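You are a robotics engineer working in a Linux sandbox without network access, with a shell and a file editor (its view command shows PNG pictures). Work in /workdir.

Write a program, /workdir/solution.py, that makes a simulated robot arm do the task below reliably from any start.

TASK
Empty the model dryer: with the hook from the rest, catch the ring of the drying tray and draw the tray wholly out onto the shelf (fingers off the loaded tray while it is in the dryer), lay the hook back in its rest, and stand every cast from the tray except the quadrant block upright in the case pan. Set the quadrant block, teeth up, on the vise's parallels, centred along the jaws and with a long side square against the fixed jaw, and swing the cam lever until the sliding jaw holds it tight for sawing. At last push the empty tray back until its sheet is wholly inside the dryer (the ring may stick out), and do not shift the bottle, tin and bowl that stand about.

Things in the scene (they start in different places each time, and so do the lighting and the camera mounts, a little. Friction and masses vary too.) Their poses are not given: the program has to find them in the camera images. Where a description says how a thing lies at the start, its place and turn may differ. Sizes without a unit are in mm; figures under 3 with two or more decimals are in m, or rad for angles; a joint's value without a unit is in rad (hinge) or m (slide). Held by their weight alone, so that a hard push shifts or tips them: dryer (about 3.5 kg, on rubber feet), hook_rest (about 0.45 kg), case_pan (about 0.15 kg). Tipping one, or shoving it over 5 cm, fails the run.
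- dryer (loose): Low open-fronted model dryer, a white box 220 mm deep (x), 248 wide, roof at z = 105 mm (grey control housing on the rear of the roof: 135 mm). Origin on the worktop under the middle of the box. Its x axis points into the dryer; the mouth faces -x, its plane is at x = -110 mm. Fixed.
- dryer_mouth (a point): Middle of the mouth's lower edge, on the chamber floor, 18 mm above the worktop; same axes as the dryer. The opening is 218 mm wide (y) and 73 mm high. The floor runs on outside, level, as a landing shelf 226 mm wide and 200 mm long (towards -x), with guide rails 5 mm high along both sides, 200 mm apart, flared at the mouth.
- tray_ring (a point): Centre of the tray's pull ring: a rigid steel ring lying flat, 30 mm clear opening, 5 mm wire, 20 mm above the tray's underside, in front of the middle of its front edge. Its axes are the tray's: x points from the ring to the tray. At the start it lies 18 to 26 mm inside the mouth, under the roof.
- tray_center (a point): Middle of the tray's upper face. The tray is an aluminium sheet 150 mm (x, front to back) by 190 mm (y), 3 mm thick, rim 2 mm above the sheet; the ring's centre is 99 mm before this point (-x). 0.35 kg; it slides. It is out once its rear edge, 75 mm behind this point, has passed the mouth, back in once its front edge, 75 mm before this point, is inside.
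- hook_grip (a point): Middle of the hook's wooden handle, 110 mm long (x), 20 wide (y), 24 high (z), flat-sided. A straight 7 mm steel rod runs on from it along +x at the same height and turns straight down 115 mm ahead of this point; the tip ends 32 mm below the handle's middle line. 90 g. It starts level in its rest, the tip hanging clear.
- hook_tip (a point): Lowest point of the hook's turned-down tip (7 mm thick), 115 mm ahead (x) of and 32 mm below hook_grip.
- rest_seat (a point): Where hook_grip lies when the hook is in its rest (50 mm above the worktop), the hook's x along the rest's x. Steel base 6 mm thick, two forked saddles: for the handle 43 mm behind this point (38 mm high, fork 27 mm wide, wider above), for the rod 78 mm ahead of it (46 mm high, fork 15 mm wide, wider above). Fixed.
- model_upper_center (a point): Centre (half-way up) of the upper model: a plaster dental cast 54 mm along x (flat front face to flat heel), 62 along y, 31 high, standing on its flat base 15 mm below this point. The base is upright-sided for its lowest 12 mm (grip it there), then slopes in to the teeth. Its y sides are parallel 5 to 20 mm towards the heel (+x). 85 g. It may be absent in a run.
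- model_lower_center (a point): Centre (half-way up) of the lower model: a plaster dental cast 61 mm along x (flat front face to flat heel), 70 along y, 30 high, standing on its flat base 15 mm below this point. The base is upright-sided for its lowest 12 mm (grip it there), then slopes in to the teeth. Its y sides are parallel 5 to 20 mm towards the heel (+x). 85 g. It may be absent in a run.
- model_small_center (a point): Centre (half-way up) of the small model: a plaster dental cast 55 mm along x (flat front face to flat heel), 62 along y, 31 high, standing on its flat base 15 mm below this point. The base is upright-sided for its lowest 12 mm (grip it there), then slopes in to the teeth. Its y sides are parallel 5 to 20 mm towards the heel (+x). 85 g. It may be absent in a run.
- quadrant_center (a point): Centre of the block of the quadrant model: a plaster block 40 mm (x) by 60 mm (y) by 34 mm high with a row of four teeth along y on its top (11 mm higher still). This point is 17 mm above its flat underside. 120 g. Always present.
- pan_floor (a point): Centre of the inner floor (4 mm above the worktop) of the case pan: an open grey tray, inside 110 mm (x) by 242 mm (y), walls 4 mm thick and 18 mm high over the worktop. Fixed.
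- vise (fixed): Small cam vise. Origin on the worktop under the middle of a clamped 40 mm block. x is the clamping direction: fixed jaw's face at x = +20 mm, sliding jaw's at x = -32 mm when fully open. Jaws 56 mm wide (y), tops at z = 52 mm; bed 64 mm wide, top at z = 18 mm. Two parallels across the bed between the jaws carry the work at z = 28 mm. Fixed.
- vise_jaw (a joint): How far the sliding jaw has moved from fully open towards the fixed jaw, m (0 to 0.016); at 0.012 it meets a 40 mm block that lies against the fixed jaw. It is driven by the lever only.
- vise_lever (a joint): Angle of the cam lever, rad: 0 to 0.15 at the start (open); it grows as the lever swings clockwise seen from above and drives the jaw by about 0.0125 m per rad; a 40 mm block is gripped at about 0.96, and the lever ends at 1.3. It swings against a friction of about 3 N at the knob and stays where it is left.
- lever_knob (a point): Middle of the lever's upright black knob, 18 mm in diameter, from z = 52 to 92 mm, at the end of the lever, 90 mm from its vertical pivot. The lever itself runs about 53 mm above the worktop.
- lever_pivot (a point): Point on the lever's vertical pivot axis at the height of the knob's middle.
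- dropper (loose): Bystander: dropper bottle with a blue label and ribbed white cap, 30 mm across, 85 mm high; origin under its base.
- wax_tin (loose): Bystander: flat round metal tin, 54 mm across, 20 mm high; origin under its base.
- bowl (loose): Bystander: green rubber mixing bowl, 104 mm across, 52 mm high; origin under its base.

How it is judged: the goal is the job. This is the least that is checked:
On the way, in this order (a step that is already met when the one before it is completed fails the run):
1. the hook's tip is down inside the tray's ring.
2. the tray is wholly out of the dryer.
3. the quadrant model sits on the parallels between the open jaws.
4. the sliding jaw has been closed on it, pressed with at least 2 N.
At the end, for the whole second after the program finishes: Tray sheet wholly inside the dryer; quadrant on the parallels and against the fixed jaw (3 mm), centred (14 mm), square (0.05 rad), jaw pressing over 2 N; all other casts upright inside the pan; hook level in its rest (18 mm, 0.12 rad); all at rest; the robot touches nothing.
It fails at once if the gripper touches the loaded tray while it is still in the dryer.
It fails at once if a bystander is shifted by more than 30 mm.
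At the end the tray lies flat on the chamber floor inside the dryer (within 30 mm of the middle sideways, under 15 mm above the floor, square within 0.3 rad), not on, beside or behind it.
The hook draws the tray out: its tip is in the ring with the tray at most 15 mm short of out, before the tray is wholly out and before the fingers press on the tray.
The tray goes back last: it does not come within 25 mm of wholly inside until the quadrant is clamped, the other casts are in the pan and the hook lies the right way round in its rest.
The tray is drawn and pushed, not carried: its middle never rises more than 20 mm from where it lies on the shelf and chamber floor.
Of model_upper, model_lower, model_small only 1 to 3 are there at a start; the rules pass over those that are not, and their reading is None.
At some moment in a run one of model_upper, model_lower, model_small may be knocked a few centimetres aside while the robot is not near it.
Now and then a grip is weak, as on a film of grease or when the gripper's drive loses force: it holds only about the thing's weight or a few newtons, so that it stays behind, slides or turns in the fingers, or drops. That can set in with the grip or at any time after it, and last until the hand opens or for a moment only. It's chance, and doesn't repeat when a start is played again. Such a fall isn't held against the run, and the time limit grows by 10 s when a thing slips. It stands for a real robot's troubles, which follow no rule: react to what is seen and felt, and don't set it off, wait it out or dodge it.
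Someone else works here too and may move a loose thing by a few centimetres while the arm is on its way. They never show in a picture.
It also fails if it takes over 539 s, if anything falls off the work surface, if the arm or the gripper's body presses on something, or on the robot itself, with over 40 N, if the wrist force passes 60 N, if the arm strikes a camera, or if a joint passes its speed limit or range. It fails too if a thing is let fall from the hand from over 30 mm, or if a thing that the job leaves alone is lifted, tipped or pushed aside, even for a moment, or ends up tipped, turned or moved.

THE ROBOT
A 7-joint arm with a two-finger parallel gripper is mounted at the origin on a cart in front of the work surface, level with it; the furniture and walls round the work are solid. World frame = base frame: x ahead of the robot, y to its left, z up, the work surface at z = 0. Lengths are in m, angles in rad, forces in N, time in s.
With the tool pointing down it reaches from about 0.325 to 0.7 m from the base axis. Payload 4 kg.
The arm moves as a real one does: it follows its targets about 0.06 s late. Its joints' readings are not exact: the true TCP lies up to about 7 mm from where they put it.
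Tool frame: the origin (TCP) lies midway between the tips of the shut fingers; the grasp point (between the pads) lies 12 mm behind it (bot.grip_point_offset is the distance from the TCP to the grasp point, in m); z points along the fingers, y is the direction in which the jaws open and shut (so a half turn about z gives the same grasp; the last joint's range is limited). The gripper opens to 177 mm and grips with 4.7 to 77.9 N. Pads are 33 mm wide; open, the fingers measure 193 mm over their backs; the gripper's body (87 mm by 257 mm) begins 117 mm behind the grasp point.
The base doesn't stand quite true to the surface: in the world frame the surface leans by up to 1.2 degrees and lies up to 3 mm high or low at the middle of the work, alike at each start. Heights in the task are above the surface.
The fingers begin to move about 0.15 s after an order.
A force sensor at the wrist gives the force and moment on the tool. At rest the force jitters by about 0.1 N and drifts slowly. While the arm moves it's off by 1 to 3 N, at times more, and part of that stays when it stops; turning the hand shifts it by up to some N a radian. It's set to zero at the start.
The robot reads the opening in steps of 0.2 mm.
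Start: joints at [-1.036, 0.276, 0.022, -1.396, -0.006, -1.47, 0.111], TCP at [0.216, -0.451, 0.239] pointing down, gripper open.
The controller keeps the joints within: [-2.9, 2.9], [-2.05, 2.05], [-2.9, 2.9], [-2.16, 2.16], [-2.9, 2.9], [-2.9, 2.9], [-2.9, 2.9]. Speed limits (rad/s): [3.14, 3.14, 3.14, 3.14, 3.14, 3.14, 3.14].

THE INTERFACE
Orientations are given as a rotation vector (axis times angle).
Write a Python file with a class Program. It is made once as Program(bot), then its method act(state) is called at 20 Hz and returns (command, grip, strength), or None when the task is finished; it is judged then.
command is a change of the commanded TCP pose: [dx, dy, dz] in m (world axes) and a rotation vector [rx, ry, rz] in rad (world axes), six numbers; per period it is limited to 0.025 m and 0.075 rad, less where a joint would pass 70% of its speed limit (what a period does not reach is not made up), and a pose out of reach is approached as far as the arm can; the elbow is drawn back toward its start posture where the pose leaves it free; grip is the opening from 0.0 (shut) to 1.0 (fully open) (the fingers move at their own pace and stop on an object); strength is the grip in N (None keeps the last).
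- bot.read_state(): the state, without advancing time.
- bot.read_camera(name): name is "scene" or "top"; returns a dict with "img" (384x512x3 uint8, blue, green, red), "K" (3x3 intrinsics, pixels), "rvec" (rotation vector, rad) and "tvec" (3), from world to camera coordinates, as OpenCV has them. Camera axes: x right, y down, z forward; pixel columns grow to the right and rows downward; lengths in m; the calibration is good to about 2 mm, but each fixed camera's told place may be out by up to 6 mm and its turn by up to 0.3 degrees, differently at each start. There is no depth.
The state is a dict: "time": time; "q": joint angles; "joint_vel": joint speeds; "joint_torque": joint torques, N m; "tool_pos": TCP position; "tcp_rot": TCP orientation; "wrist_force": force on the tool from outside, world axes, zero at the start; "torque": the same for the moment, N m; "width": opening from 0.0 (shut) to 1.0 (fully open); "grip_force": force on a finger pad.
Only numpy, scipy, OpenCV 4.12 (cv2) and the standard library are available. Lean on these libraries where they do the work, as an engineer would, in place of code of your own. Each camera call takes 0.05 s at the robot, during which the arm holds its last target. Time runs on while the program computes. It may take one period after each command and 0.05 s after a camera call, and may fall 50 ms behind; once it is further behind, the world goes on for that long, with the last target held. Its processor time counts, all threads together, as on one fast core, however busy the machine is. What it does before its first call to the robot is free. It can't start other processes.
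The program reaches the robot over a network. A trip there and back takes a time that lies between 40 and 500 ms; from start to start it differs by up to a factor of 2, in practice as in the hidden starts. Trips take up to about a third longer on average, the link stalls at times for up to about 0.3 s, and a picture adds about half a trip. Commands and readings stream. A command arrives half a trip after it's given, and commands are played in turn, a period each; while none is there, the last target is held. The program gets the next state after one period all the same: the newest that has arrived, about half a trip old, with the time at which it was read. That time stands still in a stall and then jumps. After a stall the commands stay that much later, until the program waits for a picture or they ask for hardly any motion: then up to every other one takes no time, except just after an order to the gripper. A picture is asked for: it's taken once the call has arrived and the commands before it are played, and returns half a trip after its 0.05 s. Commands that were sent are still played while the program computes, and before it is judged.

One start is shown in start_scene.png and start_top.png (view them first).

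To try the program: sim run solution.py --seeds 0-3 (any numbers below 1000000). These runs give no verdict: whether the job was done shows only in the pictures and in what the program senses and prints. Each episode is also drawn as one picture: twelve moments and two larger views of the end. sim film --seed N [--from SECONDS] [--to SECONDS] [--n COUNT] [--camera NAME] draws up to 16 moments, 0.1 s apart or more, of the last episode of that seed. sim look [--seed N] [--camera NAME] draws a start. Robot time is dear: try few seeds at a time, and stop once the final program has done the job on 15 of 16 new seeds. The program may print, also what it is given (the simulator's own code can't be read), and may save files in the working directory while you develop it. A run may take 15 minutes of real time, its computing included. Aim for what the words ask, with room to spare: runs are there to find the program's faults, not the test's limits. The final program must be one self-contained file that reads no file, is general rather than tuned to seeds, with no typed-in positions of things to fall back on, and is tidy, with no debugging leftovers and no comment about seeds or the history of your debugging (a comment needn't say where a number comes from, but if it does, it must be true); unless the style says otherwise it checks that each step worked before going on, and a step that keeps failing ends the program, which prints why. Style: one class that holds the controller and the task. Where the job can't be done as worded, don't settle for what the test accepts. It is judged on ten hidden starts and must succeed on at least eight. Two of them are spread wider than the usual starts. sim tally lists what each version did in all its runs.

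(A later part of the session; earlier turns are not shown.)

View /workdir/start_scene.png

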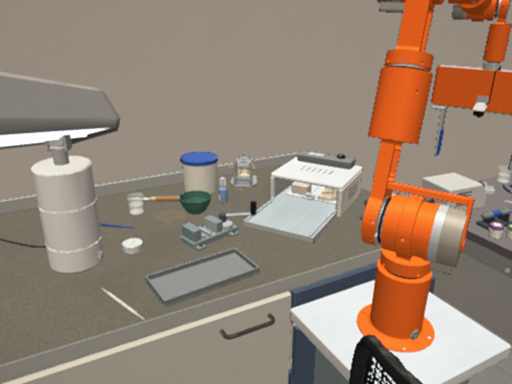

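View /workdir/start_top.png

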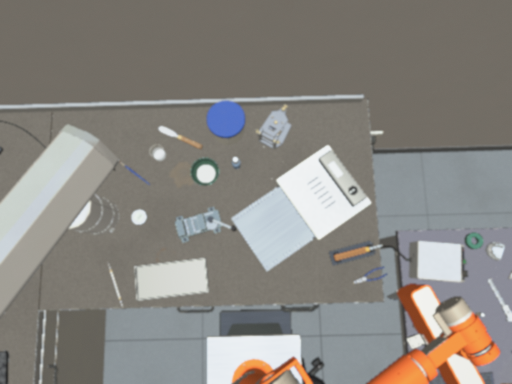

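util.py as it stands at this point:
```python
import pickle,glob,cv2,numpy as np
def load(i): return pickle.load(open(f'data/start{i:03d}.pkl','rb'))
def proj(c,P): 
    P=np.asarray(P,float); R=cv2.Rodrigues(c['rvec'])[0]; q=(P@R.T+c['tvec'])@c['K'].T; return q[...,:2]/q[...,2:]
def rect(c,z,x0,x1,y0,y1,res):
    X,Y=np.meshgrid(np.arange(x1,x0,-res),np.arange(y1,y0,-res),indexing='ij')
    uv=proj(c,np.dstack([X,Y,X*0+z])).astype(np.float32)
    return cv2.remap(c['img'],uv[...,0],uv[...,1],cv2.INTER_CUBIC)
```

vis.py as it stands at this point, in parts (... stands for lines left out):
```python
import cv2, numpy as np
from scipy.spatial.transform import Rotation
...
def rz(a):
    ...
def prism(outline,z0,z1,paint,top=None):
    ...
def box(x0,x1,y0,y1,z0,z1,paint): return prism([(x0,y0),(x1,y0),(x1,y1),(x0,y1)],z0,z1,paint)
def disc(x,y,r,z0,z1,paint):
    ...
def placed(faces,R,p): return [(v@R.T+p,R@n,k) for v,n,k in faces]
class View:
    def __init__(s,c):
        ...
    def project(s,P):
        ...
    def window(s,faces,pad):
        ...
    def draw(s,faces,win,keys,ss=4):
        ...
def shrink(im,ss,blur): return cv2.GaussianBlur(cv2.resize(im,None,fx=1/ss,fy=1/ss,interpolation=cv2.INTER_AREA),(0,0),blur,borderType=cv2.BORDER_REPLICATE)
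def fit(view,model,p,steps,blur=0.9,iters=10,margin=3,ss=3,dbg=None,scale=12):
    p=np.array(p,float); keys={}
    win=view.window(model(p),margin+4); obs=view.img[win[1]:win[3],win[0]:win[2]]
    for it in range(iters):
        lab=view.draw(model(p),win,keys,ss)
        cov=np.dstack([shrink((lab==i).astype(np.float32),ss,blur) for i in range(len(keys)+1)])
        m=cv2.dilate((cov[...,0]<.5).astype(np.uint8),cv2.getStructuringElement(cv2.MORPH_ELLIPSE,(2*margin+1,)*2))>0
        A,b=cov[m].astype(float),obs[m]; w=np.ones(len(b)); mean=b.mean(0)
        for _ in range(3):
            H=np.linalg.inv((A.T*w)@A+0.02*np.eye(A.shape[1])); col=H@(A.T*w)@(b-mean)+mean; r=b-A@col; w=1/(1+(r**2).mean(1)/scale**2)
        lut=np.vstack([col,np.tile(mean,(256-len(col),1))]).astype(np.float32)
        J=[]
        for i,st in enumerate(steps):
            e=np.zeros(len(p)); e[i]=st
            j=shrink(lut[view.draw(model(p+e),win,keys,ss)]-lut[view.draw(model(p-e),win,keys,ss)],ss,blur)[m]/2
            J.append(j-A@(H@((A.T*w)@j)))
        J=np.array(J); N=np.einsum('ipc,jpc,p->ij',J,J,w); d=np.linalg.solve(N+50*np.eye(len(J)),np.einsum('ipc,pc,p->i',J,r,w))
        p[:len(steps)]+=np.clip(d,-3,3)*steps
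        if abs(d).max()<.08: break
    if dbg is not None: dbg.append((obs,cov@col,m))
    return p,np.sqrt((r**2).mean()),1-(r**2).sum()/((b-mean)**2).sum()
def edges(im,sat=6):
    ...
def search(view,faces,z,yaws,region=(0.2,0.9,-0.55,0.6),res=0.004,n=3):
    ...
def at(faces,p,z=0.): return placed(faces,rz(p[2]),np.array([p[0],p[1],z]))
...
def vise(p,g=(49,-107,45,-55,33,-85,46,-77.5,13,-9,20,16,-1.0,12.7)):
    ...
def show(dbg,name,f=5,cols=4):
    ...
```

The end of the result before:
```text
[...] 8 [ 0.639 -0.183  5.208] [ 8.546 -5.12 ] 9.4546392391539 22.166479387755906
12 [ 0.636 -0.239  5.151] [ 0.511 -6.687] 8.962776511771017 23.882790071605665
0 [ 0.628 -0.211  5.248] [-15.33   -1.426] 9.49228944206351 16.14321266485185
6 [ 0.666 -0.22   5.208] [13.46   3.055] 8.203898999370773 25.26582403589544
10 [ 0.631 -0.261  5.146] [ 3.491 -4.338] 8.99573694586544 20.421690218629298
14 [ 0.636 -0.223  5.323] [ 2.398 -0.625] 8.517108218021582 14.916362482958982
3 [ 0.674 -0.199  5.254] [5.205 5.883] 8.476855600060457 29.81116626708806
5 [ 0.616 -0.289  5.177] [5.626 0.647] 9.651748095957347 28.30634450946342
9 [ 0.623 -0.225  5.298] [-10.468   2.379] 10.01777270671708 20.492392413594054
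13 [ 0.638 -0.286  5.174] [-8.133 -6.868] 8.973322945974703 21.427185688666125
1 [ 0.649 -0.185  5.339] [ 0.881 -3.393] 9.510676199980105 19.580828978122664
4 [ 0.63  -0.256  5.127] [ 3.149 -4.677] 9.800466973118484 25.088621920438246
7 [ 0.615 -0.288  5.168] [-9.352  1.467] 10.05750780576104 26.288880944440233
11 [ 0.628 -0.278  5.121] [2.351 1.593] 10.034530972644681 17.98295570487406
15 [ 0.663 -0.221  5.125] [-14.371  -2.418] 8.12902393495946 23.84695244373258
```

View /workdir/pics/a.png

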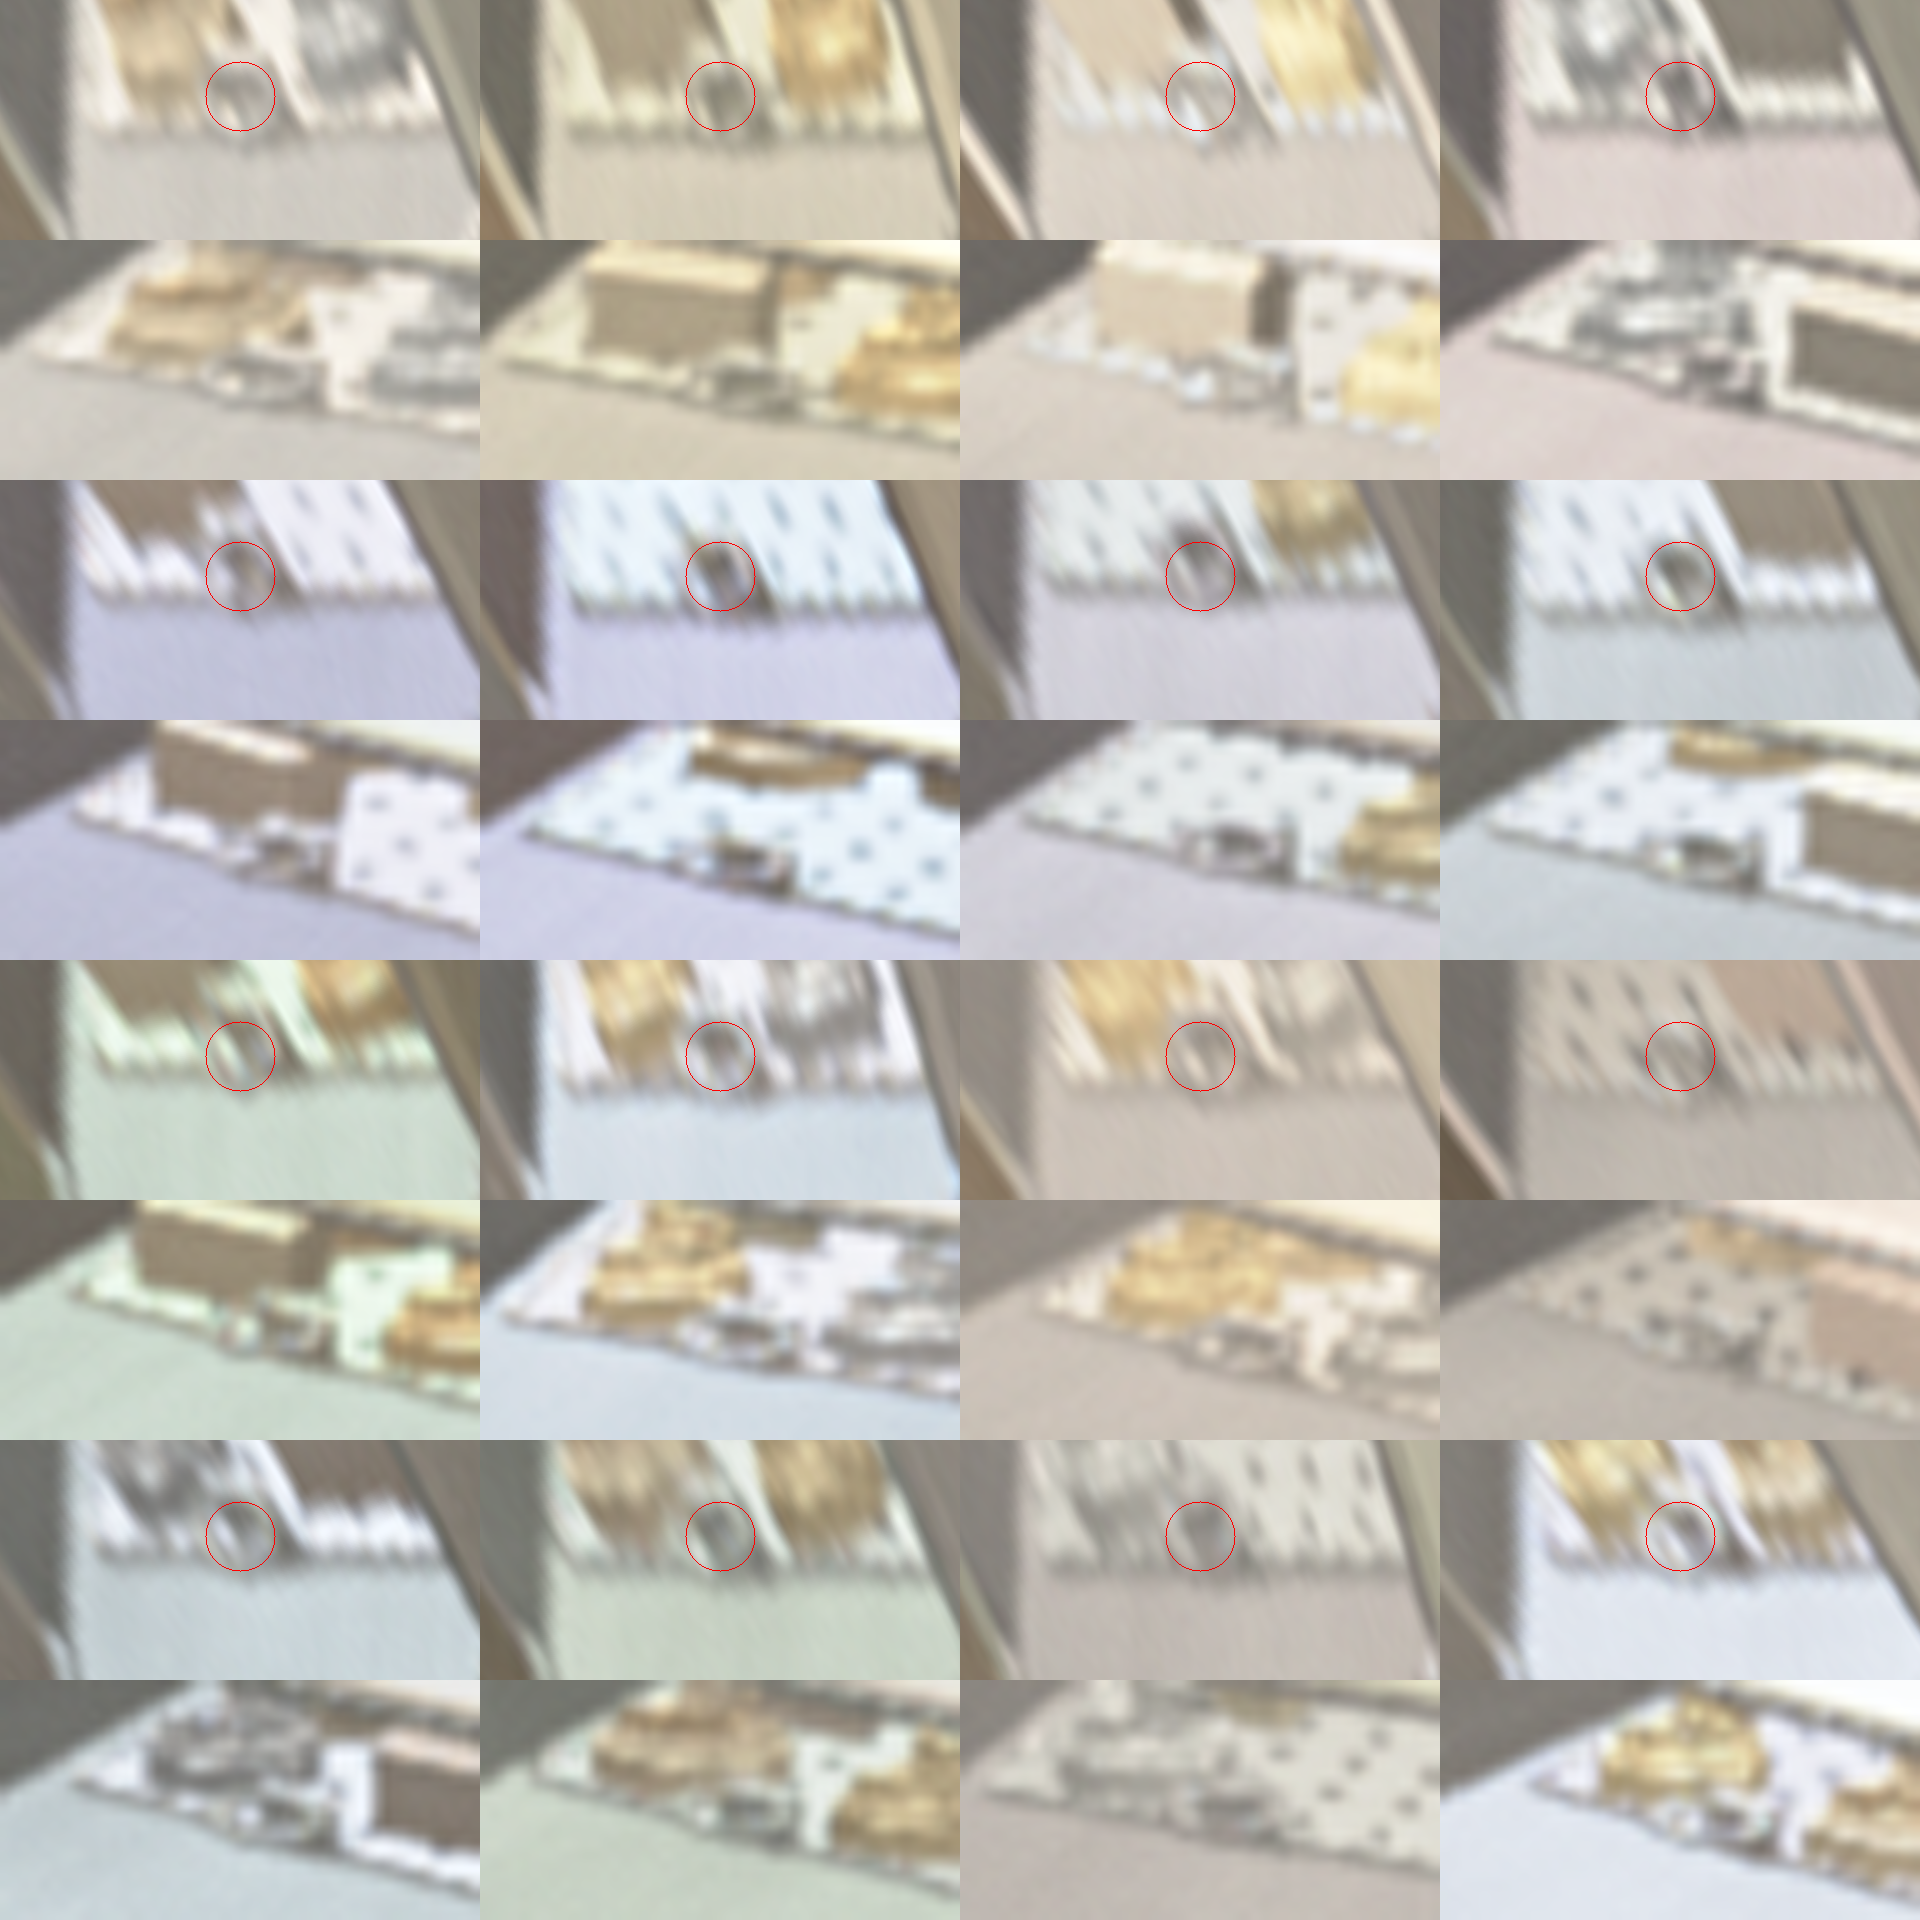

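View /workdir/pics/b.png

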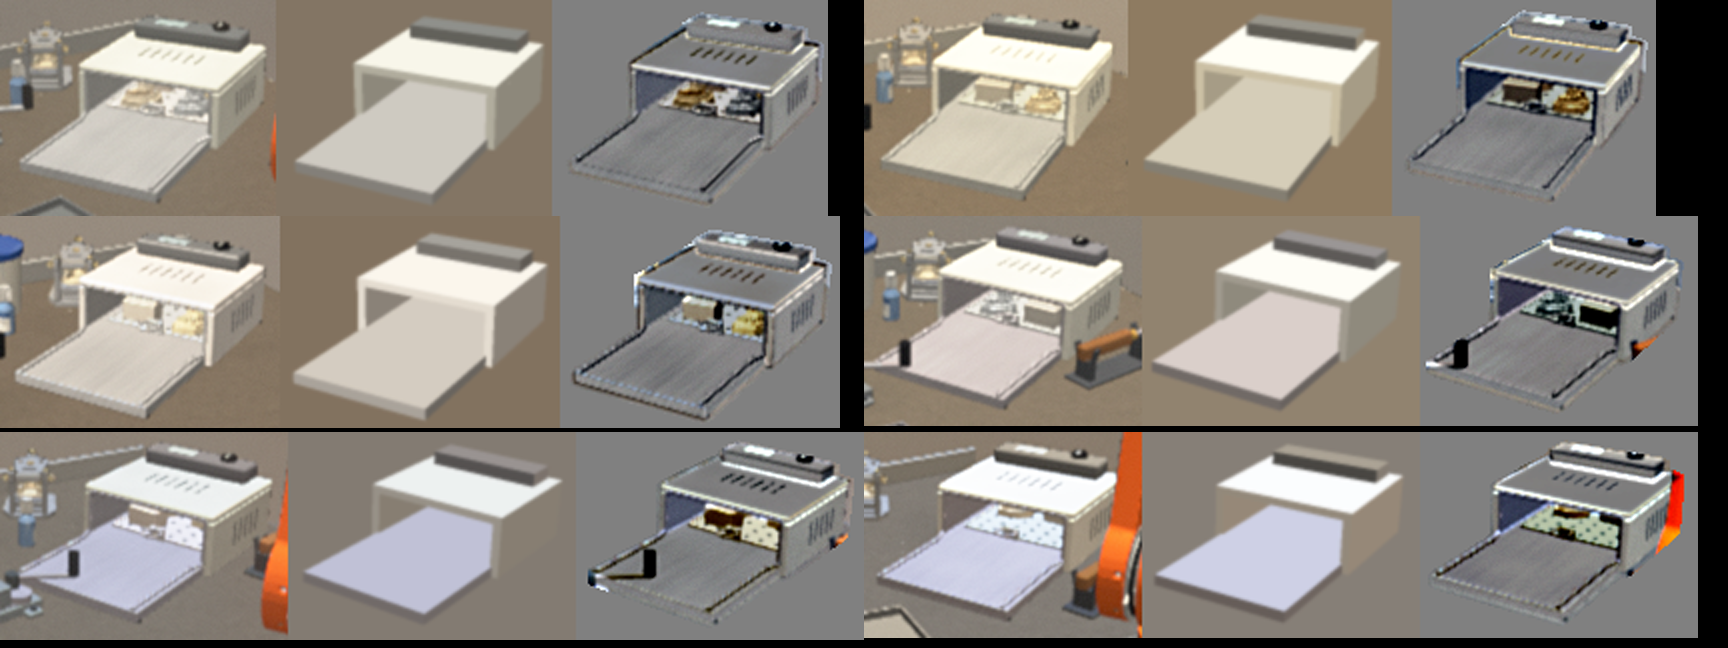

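```bash
cd /workdir; cat > t4.py <<'E'
from util import load
from vis import *
import pickle
from multiprocessing import Pool
cv2.setNumThreads(1)
np.set_printoptions(precision=1,suppress=True,linewidth=190)
res=pickle.load(open('res.pkl','rb'))
Rb=Rotation.from_rotvec([.018,-.005,0]).as_matrix();tb=np.array([0,0,-.003])
def bench(c):
    v=View(c);v.t=v.t+v.R@tb;v.R=v.R@Rb;v.eye=-v.R.T@v.t;return v
def DR(g):
    a,b,c,zt,zw,wi,h0,h1,hy,hz,wx,wy=g
    f=box(a,b,-c,c,zw,zt,'shell')+box(wx,110,-wy,-wi,0,zw,'shell')+box(wx,110,wi,wy,0,zw,'shell')+box(-310,110,-113,113,0,18,'shelf')+box(h0,h1,-hy,hy,zt,hz,'housing')+box(-109,109,108,109,18,91,'liner')+box(-109,109,-109,-108,18,91,'liner')+box(-64,86,-95,95,18,21,'tray')+box(-109,109,-109,109,91,zw,'liner')
    for s in(1,-1): f+=box(-310,-135,s*102-2,s*102+2,18,23,'rail')
    return f
g=[-110,110,122,105,97,110,48,103,99,128,-110,124]
def f(i):
    d=load(i);t,s=bench(d['top'][0]),bench(d['scene'][0]);dbg=[]
    p,e,_=fit(t,lambda p:at(DR(g),p),res[i]['d'],[.0015,.0015,.01])
    a,e,_=fit(t,lambda p:at(DR(p[3:]),p),np.r_[p,g],[.0015,.0015,.01]+[1.5]*12,iters=5,dbg=dbg)
    q,e2,_=fit(s,lambda q:at(DR(g),[q[0],q[1],p[2]]),[p[0],p[1]],[.002,.002],.7,iters=20,margin=2)
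    q,e2,_=fit(s,lambda q:at(DR(q[2:]),[q[0],q[1],p[2]]),np.r_[q,g],[.002,.002]+[1.5]*12,.7,iters=8,dbg=dbg,margin=2)
    return a[3:],q[2:],dbg
with Pool(4) as P: O=P.map(f,range(12))
for k in(0,1):
    A=np.array([o[k] for o in O]);print(np.median(A,0),A.std(0))
show(O[0][2]+O[3][2],'pics/b.png',4,1)
E
OMP_NUM_THREADS=1 python3 t4.py
```

View /workdir/pics/b.png

```text
[-111.   109.5  123.5  106.9   92.4  107.    48.4  104.    99.2  127.3 -109.6  124.5] [0.6 1.  1.1 2.1 6.  1.2 0.7 1.7 0.9 2.9 1.1 1. ]
[-116.1  110.5  125.1  104.    97.3  111.9   58.2  119.3   96.5  126.8 -108.3  128.2] [4.6 5.7 1.7 1.2 2.4 1.2 4.3 9.1 4.1 1.7 5.1 3.5]
```

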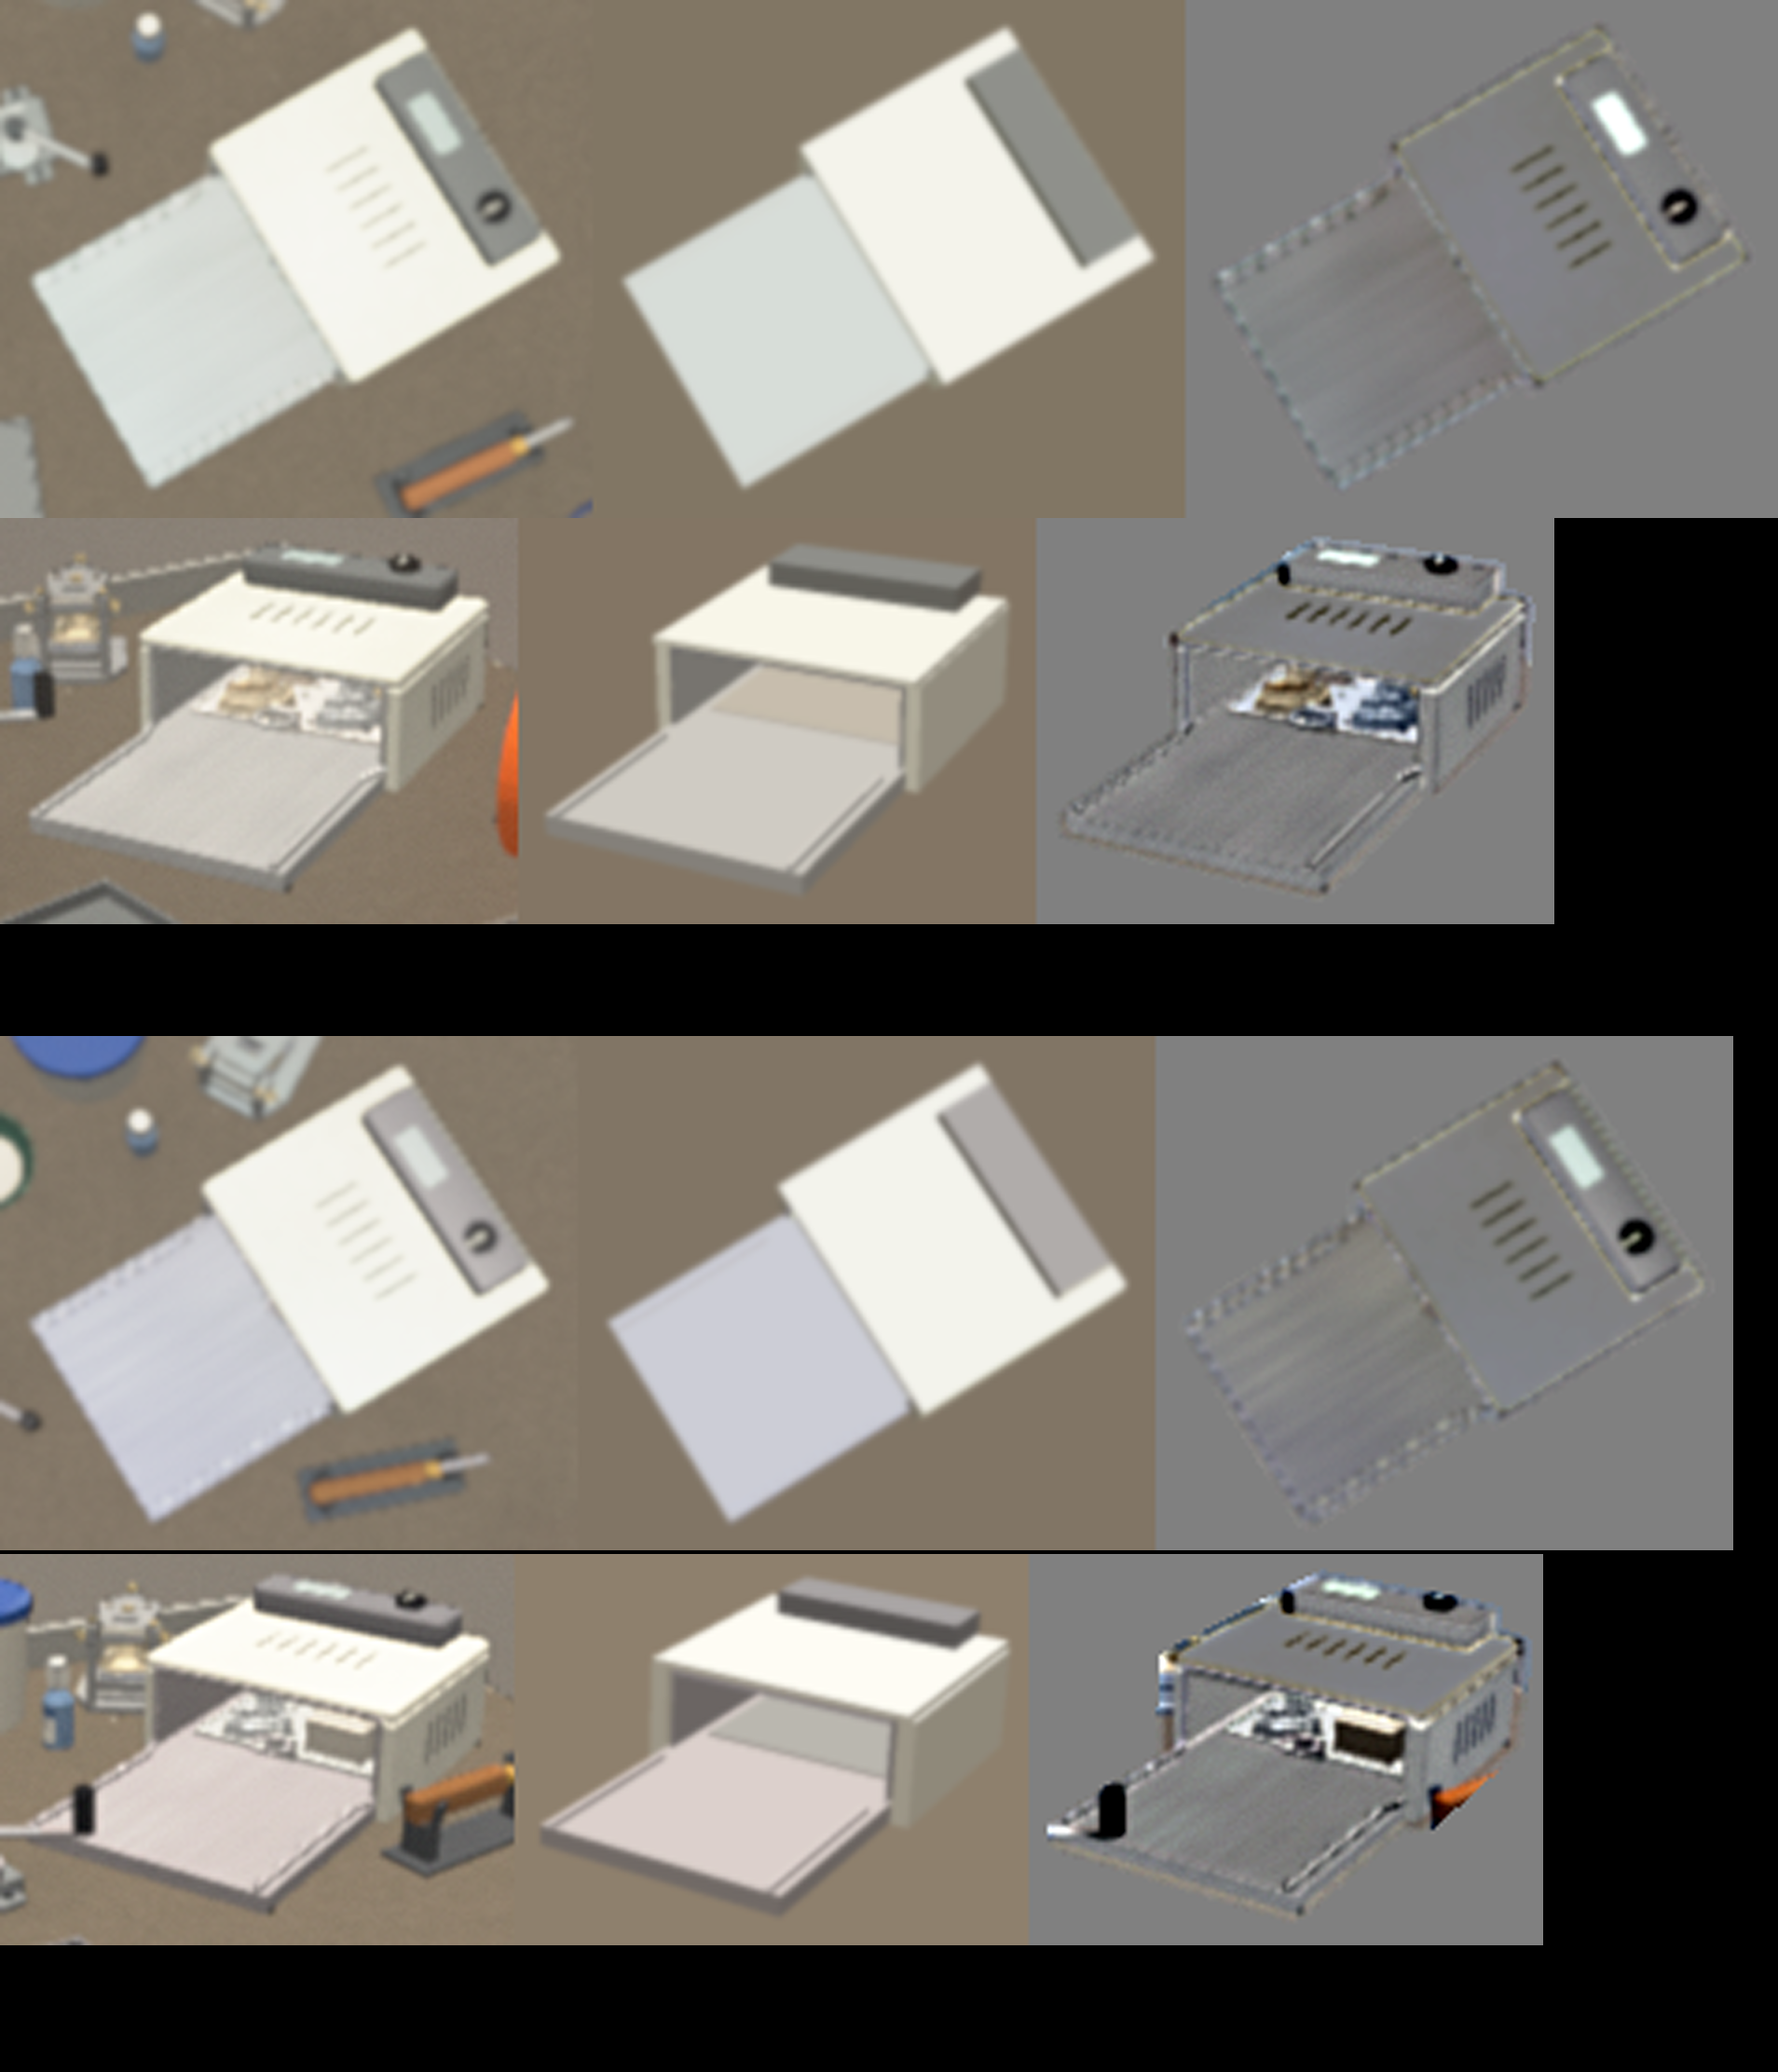

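```bash
cd /workdir; cat > p1.py <<'E'
from types import SimpleNamespace

import cv2
import numpy as np
from scipy import fft
from scipy.spatial.transform import Rotation

MM = 1e-3
PERIOD = 0.05
UP = np.array([0.0, 0.0, 1.0])

# ---------------------------------------------------------------- geometry
# A pose is [x, y, z, yaw, pitch] in the bench frame (z = 0 on the worktop); pitch > 0 dips the x axis.


def wrap(angle, period=2 * np.pi):
    return (angle + period / 2) % period - period / 2


def axes(pose):
    cy, sy, cp, sp = np.cos(pose[3]), np.sin(pose[3]), np.cos(pose[4]), np.sin(pose[4])
    return np.array([[cy * cp, -sy, cy * sp], [sy * cp, cy, sy * sp], [-sp, 0.0, cp]])


def offset(pose, x=0.0, y=0.0, z=0.0, yaw=0.0, pitch=0.0):
    """The pose that lies at (x, y, z) mm in the frame of `pose`, turned further by yaw and pitch."""
    return np.r_[pose[:3] + axes(pose) @ [x, y, z] * MM, pose[3] + yaw, pose[4] + pitch]


def local(pose, point):
    """A point in the frame of `pose`, in mm."""
    return (point[..., :3] - pose[:3]) @ axes(pose) / MM


def at_height(pose, z):
    return np.r_[pose[:2], z * MM, pose[3:]]


def flat(p, z=0.0):
    """The level pose with (x, y, yaw) = p at height z mm."""
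    return np.array([p[0], p[1], z * MM, p[2], 0.0])


def gap(a, b):
    """Horizontal distance in mm."""
    return np.linalg.norm(a[..., :2] - b[..., :2], axis=-1) / MM


# ---------------------------------------------------------------- solid models
# A model is a list of faces (corners, normal, paint). Faces of one paint share a colour, which is not assumed but
# fitted to each picture. Sizes are in mm; those that the task does not list were measured in pictures.


def prism(outline, z0, z1, paint):
    """Upright prism over a convex, counter-clockwise outline."""
    low, high = (np.c_[outline, np.full(len(outline), z)] * MM for z in (z0, z1))
    faces = [(high, UP, (paint, "top"))]
    for i in range(len(low)):
        dx, dy, _ = low[i] - low[i - 1]
        side = round(np.arctan2(-dx, dy) / (np.pi / 2)) % 4
        corners = np.array([low[i - 1], low[i], high[i], high[i - 1]])
        faces.append((corners, np.array([dy, -dx, 0.0]) / np.hypot(dx, dy), (paint, side)))
    return faces


def box(x0, x1, y0, y1, z0, z1, paint):
    return prism([(x0, y0), (x1, y0), (x1, y1), (x0, y1)], z0, z1, paint)


def box_pair(x0, x1, y0, y1, z0, z1, paint):
    """A box and its mirror image in y."""
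    return box(x0, x1, y0, y1, z0, z1, paint) + box(x0, x1, -y1, -y0, z0, z1, paint)


def post(x, y, radius, z0, z1, paint):
    a = (np.arange(10) + 0.5) * np.pi / 5
    return prism(np.c_[np.cos(a), np.sin(a)] * radius * 1.03 + [x, y], z0, z1, paint)


def placed(faces, pose):
    rot = axes(pose)
    return [(corners @ rot.T + pose[:3], rot @ normal, paint) for corners, normal, paint in faces]


MOUTH, SHELF, SHEET, PAN_FLOOR, PARALLELS, SEAT = -110, 18, 21, 4, 28, 50
RING_AT_START, RING_TO_CENTRE = MOUTH + 22, 99
PIVOT, LEVER_LENGTH = -77.5, 90
LEVER_OPEN = 2.53       # direction of the fully open lever from the vise's x axis

DRYER = (box(-110, 110, -124, 124, 97, 105, "shell") + box_pair(-110, 110, 111, 124, 0, 97, "shell")
         + box(-109, 109, -109, 109, 91, 97, "liner") + box_pair(-109, 109, 109, 111, 18, 91, "liner")
         + box(-310, 110, -113, 113, 0, 18, "shelf") + box_pair(-310, -135, 100, 104, 18, 23, "rail")
         + box(48, 104, -99, 99, 105, 127, "housing"))
PAN = (box(-55, 55, -121, 121, 0, 4, "pan floor") + box_pair(-55, 55, 121, 125, 0, 18, "pan wall")
       + box(-59, -55, -125, 125, 0, 18, "pan wall") + box(55, 59, -125, 125, 0, 18, "pan wall"))
HOOK = (box(-55, 55, -10, 10, -12, 12, "wood") + box(55, 67, -7, 7, -7, 7, "brass")
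        + box(67, 116, -3.5, 3.5, -3.5, 3.5, "steel") + box(111.5, 117, -3, 3, -32, -3.5, "steel"))
REST = (box(-62, 92, -25.5, 25.5, 0, 6, "plate")
        + box(-48, -38, -19, 19, 6, 38, "fork") + box_pair(-48, -38, 13.5, 19, 38, 58, "fork")
        + box(73, 83, -14, 14, 6, 46, "fork") + box_pair(73, 83, 7.5, 14, 46, 60, "fork"))
VISE = (box(-107, 49, -32, 32, 0, 18, "bed") + box(20, 45, -28, 28, 18, 52, "jaw")
        + box(10.5, 15.5, -30, 30, 18, 28, "bright") + box(-11.5, -6.5, -30, 30, 18, 28, "bright")
        + box_pair(-92, -14, 21, 27, 18, 19, "bright")
        + box(20, 46, -46, 46, 0, 6, "bed") + box_pair(29, 37, 35, 43, 6, 10, "bolt")
        + box(-98, -72, -46, 46, 0, 6, "bed") + box_pair(-89, -81, 35, 43, 6, 10, "bolt"))
SLIDING_JAW = box(-55, -32, -28, 28, 18, 52, "jaw")
LEVER = (box(0, 90, -5, 5, 50, 56, "bright") + post(0, 0, 10, 30, 58, "hub") + post(90, 0, 9, 52, 92, "knob")
         + post(8.6, -13.5, 20, 19, 32, "bright"))


def lever_frame(vise, angle):
    """Frame under the lever's pivot with x along the lever."""
    return offset(vise, PIVOT, yaw=LEVER_OPEN - angle)


def vise_model(vise, angle):
    return (placed(VISE, vise) + placed(SLIDING_JAW, offset(vise, 12.5 * angle))
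            + placed(LEVER, lever_frame(vise, angle)))


# ---------------------------------------------------------------- vision
# A view holds img, K, the bench-to-camera transform (R, t), the camera's place (eye) and its blur in pixels.

FINE = 3    # samples per pixel, each way, when a model is drawn


def project(view, points):
    q = (points @ view.R.T + view.t) @ view.K.T
    return q[..., :2] / q[..., 2:]


def window(view, faces, pad):
    """Pixel bounds (u0, v0, u1, v1) round a model."""
    uv = project(view, np.vstack([f[0] for f in faces]))
    size = view.img.shape[1::-1]
    low = np.clip(np.floor(uv.min(0)) - pad, 0, np.subtract(size, 2))
    return tuple(int(v) for v in (*low, *np.clip(np.ceil(uv.max(0)) + pad + 1, low + 2, size)))


def draw(view, faces, win, paints, under=None):
    """Z-buffer rendering: paint numbers (entered in `paints`; 0 is the background) and inverse depths."""
    u0, v0, u1, v1 = win
    height, width = (v1 - v0) * FINE, (u1 - u0) * FINE
    K = np.array([[FINE, 0, (0.5 - u0) * FINE - 0.5], [0, FINE, (0.5 - v0) * FINE - 0.5], [0, 0, 1]]) @ view.K
    to_pixels, from_pixels = (K @ view.R).T, view.R.T @ np.linalg.inv(K)
    if under is None:
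        labels, near = np.zeros((height, width), np.uint8), np.zeros((height, width), np.float32)
    else:
        labels, near = under[0].copy(), under[1].copy()
    columns, rows = np.arange(width, dtype=np.float32), np.arange(height, dtype=np.float32)[:, None]
    for corners, normal, paint in faces:
        rays = corners - view.eye
        distance = normal @ rays[0]
        if distance >= 0:
            continue
        q = rays @ to_pixels
        us, vs = (q[:, 0] / q[:, 2]).tolist(), (q[:, 1] / q[:, 2]).tolist()
        a, b = max(int(min(us)), 0), min(int(max(us)) + 2, width)
        c, d = max(int(min(vs)), 0), min(int(max(vs)) + 2, height)
        if b <= a or d <= c:
            continue
        u, v = columns[a:b], rows[c:d]
        gu, gv, g0 = (normal @ from_pixels / distance).tolist()
        depth = gu * u + (gv * v + g0)
        seen = depth > near[c:d, a:b] - 1e-6
        for i in range(len(us)):
            seen &= (u - us[i]) * (vs[i] - vs[i - 1]) >= (v - vs[i]) * (us[i] - us[i - 1])
        np.copyto(near[c:d, a:b], depth, where=seen)
        np.copyto(labels[c:d, a:b], paints.setdefault(paint, len(paints) + 1), where=seen)
    return labels, near


def soften(view, image):
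    """A finely drawn image as the camera's pixels see it."""
    small = cv2.resize(image.astype(np.float32), None, fx=1 / FINE, fy=1 / FINE, interpolation=cv2.INTER_AREA)
    return cv2.GaussianBlur(small, (0, 0), view.blur, borderType=cv2.BORDER_REPLICATE)


def compare(view, model, p, steps, context, margin):
    """Colour the model at p to suit the picture; give the misfit round it and its derivatives by p."""
    paints, faces = {}, model(p)
    win = window(view, faces, margin + 2)
    under = draw(view, context, win, paints)
    labels, near = draw(view, faces, win, paints, under)
    disc = cv2.getStructuringElement(cv2.MORPH_ELLIPSE, (2 * margin + 1, 2 * margin + 1))
    area = cv2.dilate((soften(view, near > under[1]) > 0.3).astype(np.uint8), disc) > 0
    if not area.any():
        return None
    cover = np.array([soften(view, labels == i)[area] for i in range(len(paints) + 1)], float).T
    seen = view.img[win[1]:win[3], win[0]:win[2]][area].astype(float)
    mean, weight = seen.mean(0), np.ones(len(seen))
    for _ in range(3):
        solver = np.linalg.solve((cover.T * weight) @ cover + 0.02 * np.eye(cover.shape[1]), cover.T * weight)
        colours = solver @ (seen - mean) + mean
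        misfit = seen - cover @ colours
        weight = 1 / (1 + (misfit ** 2).mean(1) / 12 ** 2)
    palette = np.vstack([colours, np.tile(mean, (256 - len(colours), 1))]).astype(np.float32)
    slopes = np.zeros((len(steps), *seen.shape))
    for i, change in enumerate(np.diag(steps)):
        ahead, behind = (draw(view, model(p + s * change), win, paints, under)[0] for s in (1, -1))
        slope = soften(view, palette[ahead] - palette[behind])[area] / 2
        slopes[i] = slope - cover @ (solver @ slope)
    return SimpleNamespace(misfit=misfit, weight=weight, slopes=slopes, spread=seen - mean, win=win, area=area,
                           colours={paint: palette[i] for paint, i in paints.items()})


def fit(views, model, p, steps, context=(), margin=3, rounds=12):
    """Robust Gauss-Newton fit of model(p) to the views; `context` is drawn too but stays put.

    Gives p and the share of the pictures' contrast round the model that it explains."""
    p, steps = np.array(p, float), np.array(steps, float)
    for _ in range(rounds):
        parts = [c for c in (compare(view, model, p, steps, context, margin) for view in views) if c]
        if not parts:
            return p, 0.0
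        normal = sum(np.einsum("ipc,jpc,p->ij", c.slopes, c.slopes, c.weight) for c in parts)
        pull = sum(np.einsum("ipc,pc,p->i", c.slopes, c.misfit, c.weight) for c in parts)
        move = np.linalg.solve(normal + 50 * np.eye(len(p)), pull)
        p += np.clip(move, -3, 3) * steps
        if np.abs(move).max() < 0.1:
            break
    return p, 1 - sum(np.abs(c.misfit).sum() for c in parts) / sum(np.abs(c.spread).sum() for c in parts)


def edge_field(image, faint):
    """Edge directions as complex numbers of twice the angle; their size nears 1 for edges well over `faint`."""
    gx, gy = (np.atleast_3d(cv2.Sobel(image, cv2.CV_32F, *order)) / 8 for order in ((1, 0), (0, 1)))
    return ((gx + 1j * gy) ** 2).mean(2) / ((gx ** 2 + gy ** 2).mean(2) + faint ** 2)


def search(view, faces, z, centre, reach, yaws, count=3, cell=0.004):
    """The best (x, y, yaw) of a model within `reach` of `centre`, by matching its edges in a plan view at z mm."""
    half = int(max(np.linalg.norm(f[0][:, :2], axis=1).max() for f in faces) / cell) + 4
    size = fft.next_fast_len(2 * (int(reach / cell) + half) + 1)
    x, y = np.meshgrid(*(c + (np.arange(size) - size // 2) * cell for c in centre[:2]))
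    uv = project(view, np.dstack([x, y, np.full_like(x, z * MM)])).astype(np.float32)
    spectrum = fft.fft2(edge_field(cv2.remap(view.img, uv, None, cv2.INTER_LINEAR), 2.5))

    tops = sorted((f for f in faces if f[2][1] == "top"), key=lambda f: f[0][0, 2])
    names = np.unique([f[2][0] for f in tops])
    plan = np.zeros((2 * half + 1, 2 * half + 1, len(names)), np.float32)
    for corners, _, paint in tops:
        outline = np.round((corners[:, :2] / cell + half) * 16).astype(np.int32)
        mask = cv2.fillConvexPoly(np.zeros(plan.shape[:2], np.uint8), outline, 255, cv2.LINE_AA, 4)[..., None]
        plan += mask / np.float32(255) * (100 * (names == paint[0]) - plan)
    pattern = edge_field(cv2.GaussianBlur(plan, (0, 0), 0.7), 10 / np.sqrt(len(names)))
    pattern = np.dstack([pattern.real, pattern.imag]).astype(np.float32) / np.abs(pattern).sum()

    best, best_yaw = np.full(x.shape, -1.0), np.zeros(x.shape)
    for yaw in yaws:
        turned = cv2.warpAffine(pattern, cv2.getRotationMatrix2D((half, half), -np.degrees(yaw), 1), plan.shape[:2])
        turned = (turned[..., 0] + 1j * turned[..., 1]) * np.complex64(np.exp(2j * yaw))
        score = np.roll(fft.ifft2(spectrum * fft.fft2(turned, x.shape).conj()).real, (half, half), (0, 1))
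        best_yaw[score > best] = yaw
        best = np.maximum(best, score)
    best[np.hypot(x - centre[0], y - centre[1]) > reach] = -1
    found = []
    for _ in range(count):
        i = np.unravel_index(best.argmax(), best.shape)
        found.append(np.array([x[i], y[i], best_yaw[i]]))
        best[np.hypot(x - x[i], y - y[i]) < 0.02] = -1
    return found

E
cat > t5.py <<'E'
exec(open('p1.py').read())
from util import load
import time
from multiprocessing import Pool
cv2.setNumThreads(1)
np.set_printoptions(precision=3,suppress=True,linewidth=190)
def mk(c,blur):
    R=cv2.Rodrigues(c['rvec'])[0];return SimpleNamespace(img=c['img'].astype(np.float32),K=c['K'],R=R,t=c['tvec'],eye=-R.T@c['tvec'],blur=blur)
def f(i):
    v=mk(load(i)['top'][0],.9);o=[]
    Y=np.arange(0,2*np.pi,.1);HR=REST+placed(HOOK,flat([0,0,0],50))
    for k,faces,z,yw in (('d',DRYER,60,Y),('p',PAN,10,Y[:32]),('h',HR,40,Y),('v',vise_model(np.zeros(5),.07),30,Y)):
        t=time.time();c=search(v,faces,z,[.5,0],.5,yw,3);t1=time.time()
        r=[fit([v],lambda p:placed(faces,flat(p)),p,[.0015,.0015,.015],rounds=6) for p in c]
        o.append(f"{k} {i} {r[0][0]} {np.array([x[1] for x in r])} {t1-t:.2f} {time.time()-t1:.2f}")
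    return o
with Pool(4) as P: print('\n'.join(sorted(sum(P.map(f,range(16)),[]))))
E
OMP_NUM_THREADS=1 python3 t5.py
```

```text
d 0 [ 0.627 -0.213  5.243] [0.884 0.809 0.654] 0.71 1.31
d 1 [ 0.648 -0.186  5.334] [0.892 0.824 0.676] 0.71 1.34
d 10 [ 0.63  -0.262  5.142] [0.865 0.843 0.602] 0.62 1.27
d 11 [ 0.626 -0.279  5.117] [0.891 0.659 0.727] 0.61 1.35
d 12 [ 0.635 -0.24   5.148] [0.857 0.733 0.622] 0.59 1.23
d 13 [ 0.637 -0.287  5.17 ] [0.852 0.699 0.539] 0.59 1.34
d 14 [ 0.635 -0.224  5.317] [0.864 0.769 0.666] 0.62 1.45
d 15 [ 0.662 -0.222  5.121] [0.843 0.668 0.604] 0.59 1.29
d 2 [ 0.668 -0.176  5.251] [0.871 0.708 0.69 ] 0.66 1.29
d 3 [ 0.673 -0.2    5.25 ] [0.871 0.679 0.589] 0.66 1.32
d 4 [ 0.629 -0.257  5.124] [0.847 0.769 0.621] 0.60 1.29
d 5 [ 0.615 -0.29   5.174] [0.857 0.752 0.631] 0.61 1.32
d 6 [ 0.664 -0.221  5.203] [0.851 0.481 0.575] 0.61 1.28
d 7 [ 0.613 -0.289  5.165] [0.849 0.679 0.606] 0.63 1.36
d 8 [ 0.638 -0.184  5.204] [0.852 0.679 0.543] 0.61 1.24
d 9 [ 0.622 -0.227  5.293] [0.82  0.579 0.592] 0.62 1.22
h 0 [ 0.386 -0.279  5.144] [0.795 0.351 0.327] 0.25 0.39
h 1 [ 0.389 -0.266  4.964] [0.81  0.356 0.476] 0.25 0.35
h 10 [ 0.423 -0.254  4.846] [0.769 0.293 0.308] 0.28 0.35
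h 11 [ 0.383 -0.174  4.941] [0.767 0.375 0.337] 0.25 0.36
h 12 [ 0.417 -0.233  5.088] [0.841 0.288 0.336] 0.27 0.37
h 13 [ 0.425 -0.305  4.977] [0.822 0.3   0.327] 0.26 0.35
h 14 [ 0.357 -0.219  5.155] [0.822 0.314 0.352] 0.29 0.37
h 15 [ 0.756 -0.277  3.569] [0.243 0.8   0.31 ] 0.26 0.40
h 2 [ 0.461 -0.324  5.174] [0.835 0.65  0.331] 0.26 0.31
h 3 [ 0.451 -0.195  4.904] [0.775 0.287 0.329] 0.26 0.35
h 4 [ 0.453 -0.332  5.018] [0.811 0.276 0.309] 0.27 0.39
h 5 [ 0.363 -0.219  5.048] [0.824 0.275 0.304] 0.25 0.39
h 6 [ 0.461 -0.26   5.001] [0.837 0.291 0.299] 0.26 0.32
h 7 [ 0.363 -0.228  4.96 ] [0.836 0.278 0.31 ] 0.26 0.25
h 8 [ 0.454 -0.245  5.13 ] [0.845 0.255 0.298] 0.27 0.34
h 9 [ 0.445 -0.313  5.002] [0.843 0.305 0.292] 0.25 0.34
p 0 [0.361 0.227 0.153] [0.899 0.534 0.896] 0.16 0.22
p 1 [ 0.452  0.333 -0.026] [0.851 0.85  0.501] 0.16 0.27
p 10 [0.433 0.196 0.054] [0.791 0.258 0.712] 0.16 0.29
p 11 [ 0.199 -0.006  0.001] [0.365 0.151 0.387] 0.16 0.30
p 12 [0.452 0.205 2.994] [0.842 0.842 0.717] 0.17 0.27
p 13 [0.364 0.236 0.184] [0.828 0.699 0.82 ] 0.17 0.29
p 14 [0.387 0.192 0.131] [0.786 0.359 0.411] 0.18 0.30
p 15 [0.438 0.295 2.96 ] [0.849 0.84  0.7  ] 0.16 0.29
p 2 [0.359 0.273 3.003] [0.827 0.774 0.292] 0.16 0.28
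p 3 [0.354 0.281 0.09 ] [0.836 0.717 0.303] 0.16 0.25
p 4 [0.36  0.288 3.024] [0.848 0.731 0.829] 0.17 0.30
p 5 [0.429 0.188 2.998] [0.869 0.73  0.859] 0.17 0.26
p 6 [0.347 0.239 0.162] [0.878 0.872 0.724] 0.17 0.28
p 7 [0.44  0.29  0.133] [0.856 0.851 0.386] 0.16 0.29
p 8 [0.407 0.322 3.06 ] [0.867 0.851 0.699] 0.18 0.33
p 9 [0.44  0.294 3.029] [0.872 0.867 0.398] 0.16 0.29
v 0 [0.685 0.201 1.848] [0.844 0.619 0.801] 0.38 0.73
v 1 [0.62  0.293 1.793] [0.841 0.257 0.241] 0.37 0.56
v 10 [0.572 0.217 1.605] [0.832 0.234 0.356] 0.37 0.34
v 11 [0.683 0.169 1.683] [0.859 0.182 0.371] 0.36 0.62
v 12 [0.611 0.287 1.597] [0.842 0.244 0.351] 0.38 0.58
v 13 [0.638 0.228 1.754] [0.853 0.249 0.216] 0.35 0.59
v 14 [0.67  0.251 1.596] [0.829 0.185 0.384] 0.38 0.55
v 15 [0.616 0.271 1.927] [0.809 0.22  0.227] 0.36 0.64
v 2 [0.617 0.333 1.799] [0.848 0.258 0.27 ] 0.37 0.61
v 3 [0.533 0.273 1.809] [0.846 0.228 0.174] 0.35 0.73
v 4 [0.522 0.189 1.73 ] [0.828 0.143 0.369] 0.37 0.58
v 5 [0.62  0.285 1.647] [0.844 0.281 0.352] 0.36 0.62
v 6 [0.507 0.219 1.555] [0.832 0.816 0.225] 0.37 0.71
v 7 [0.632 0.16  1.738] [0.785 0.234 0.206] 0.37 0.66
v 8 [0.558 0.3   1.926] [0.835 0.696 0.276] 0.37 0.64
v 9 [0.634 0.189 1.562] [0.753 0.248 0.253] 0.36 0.64
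```

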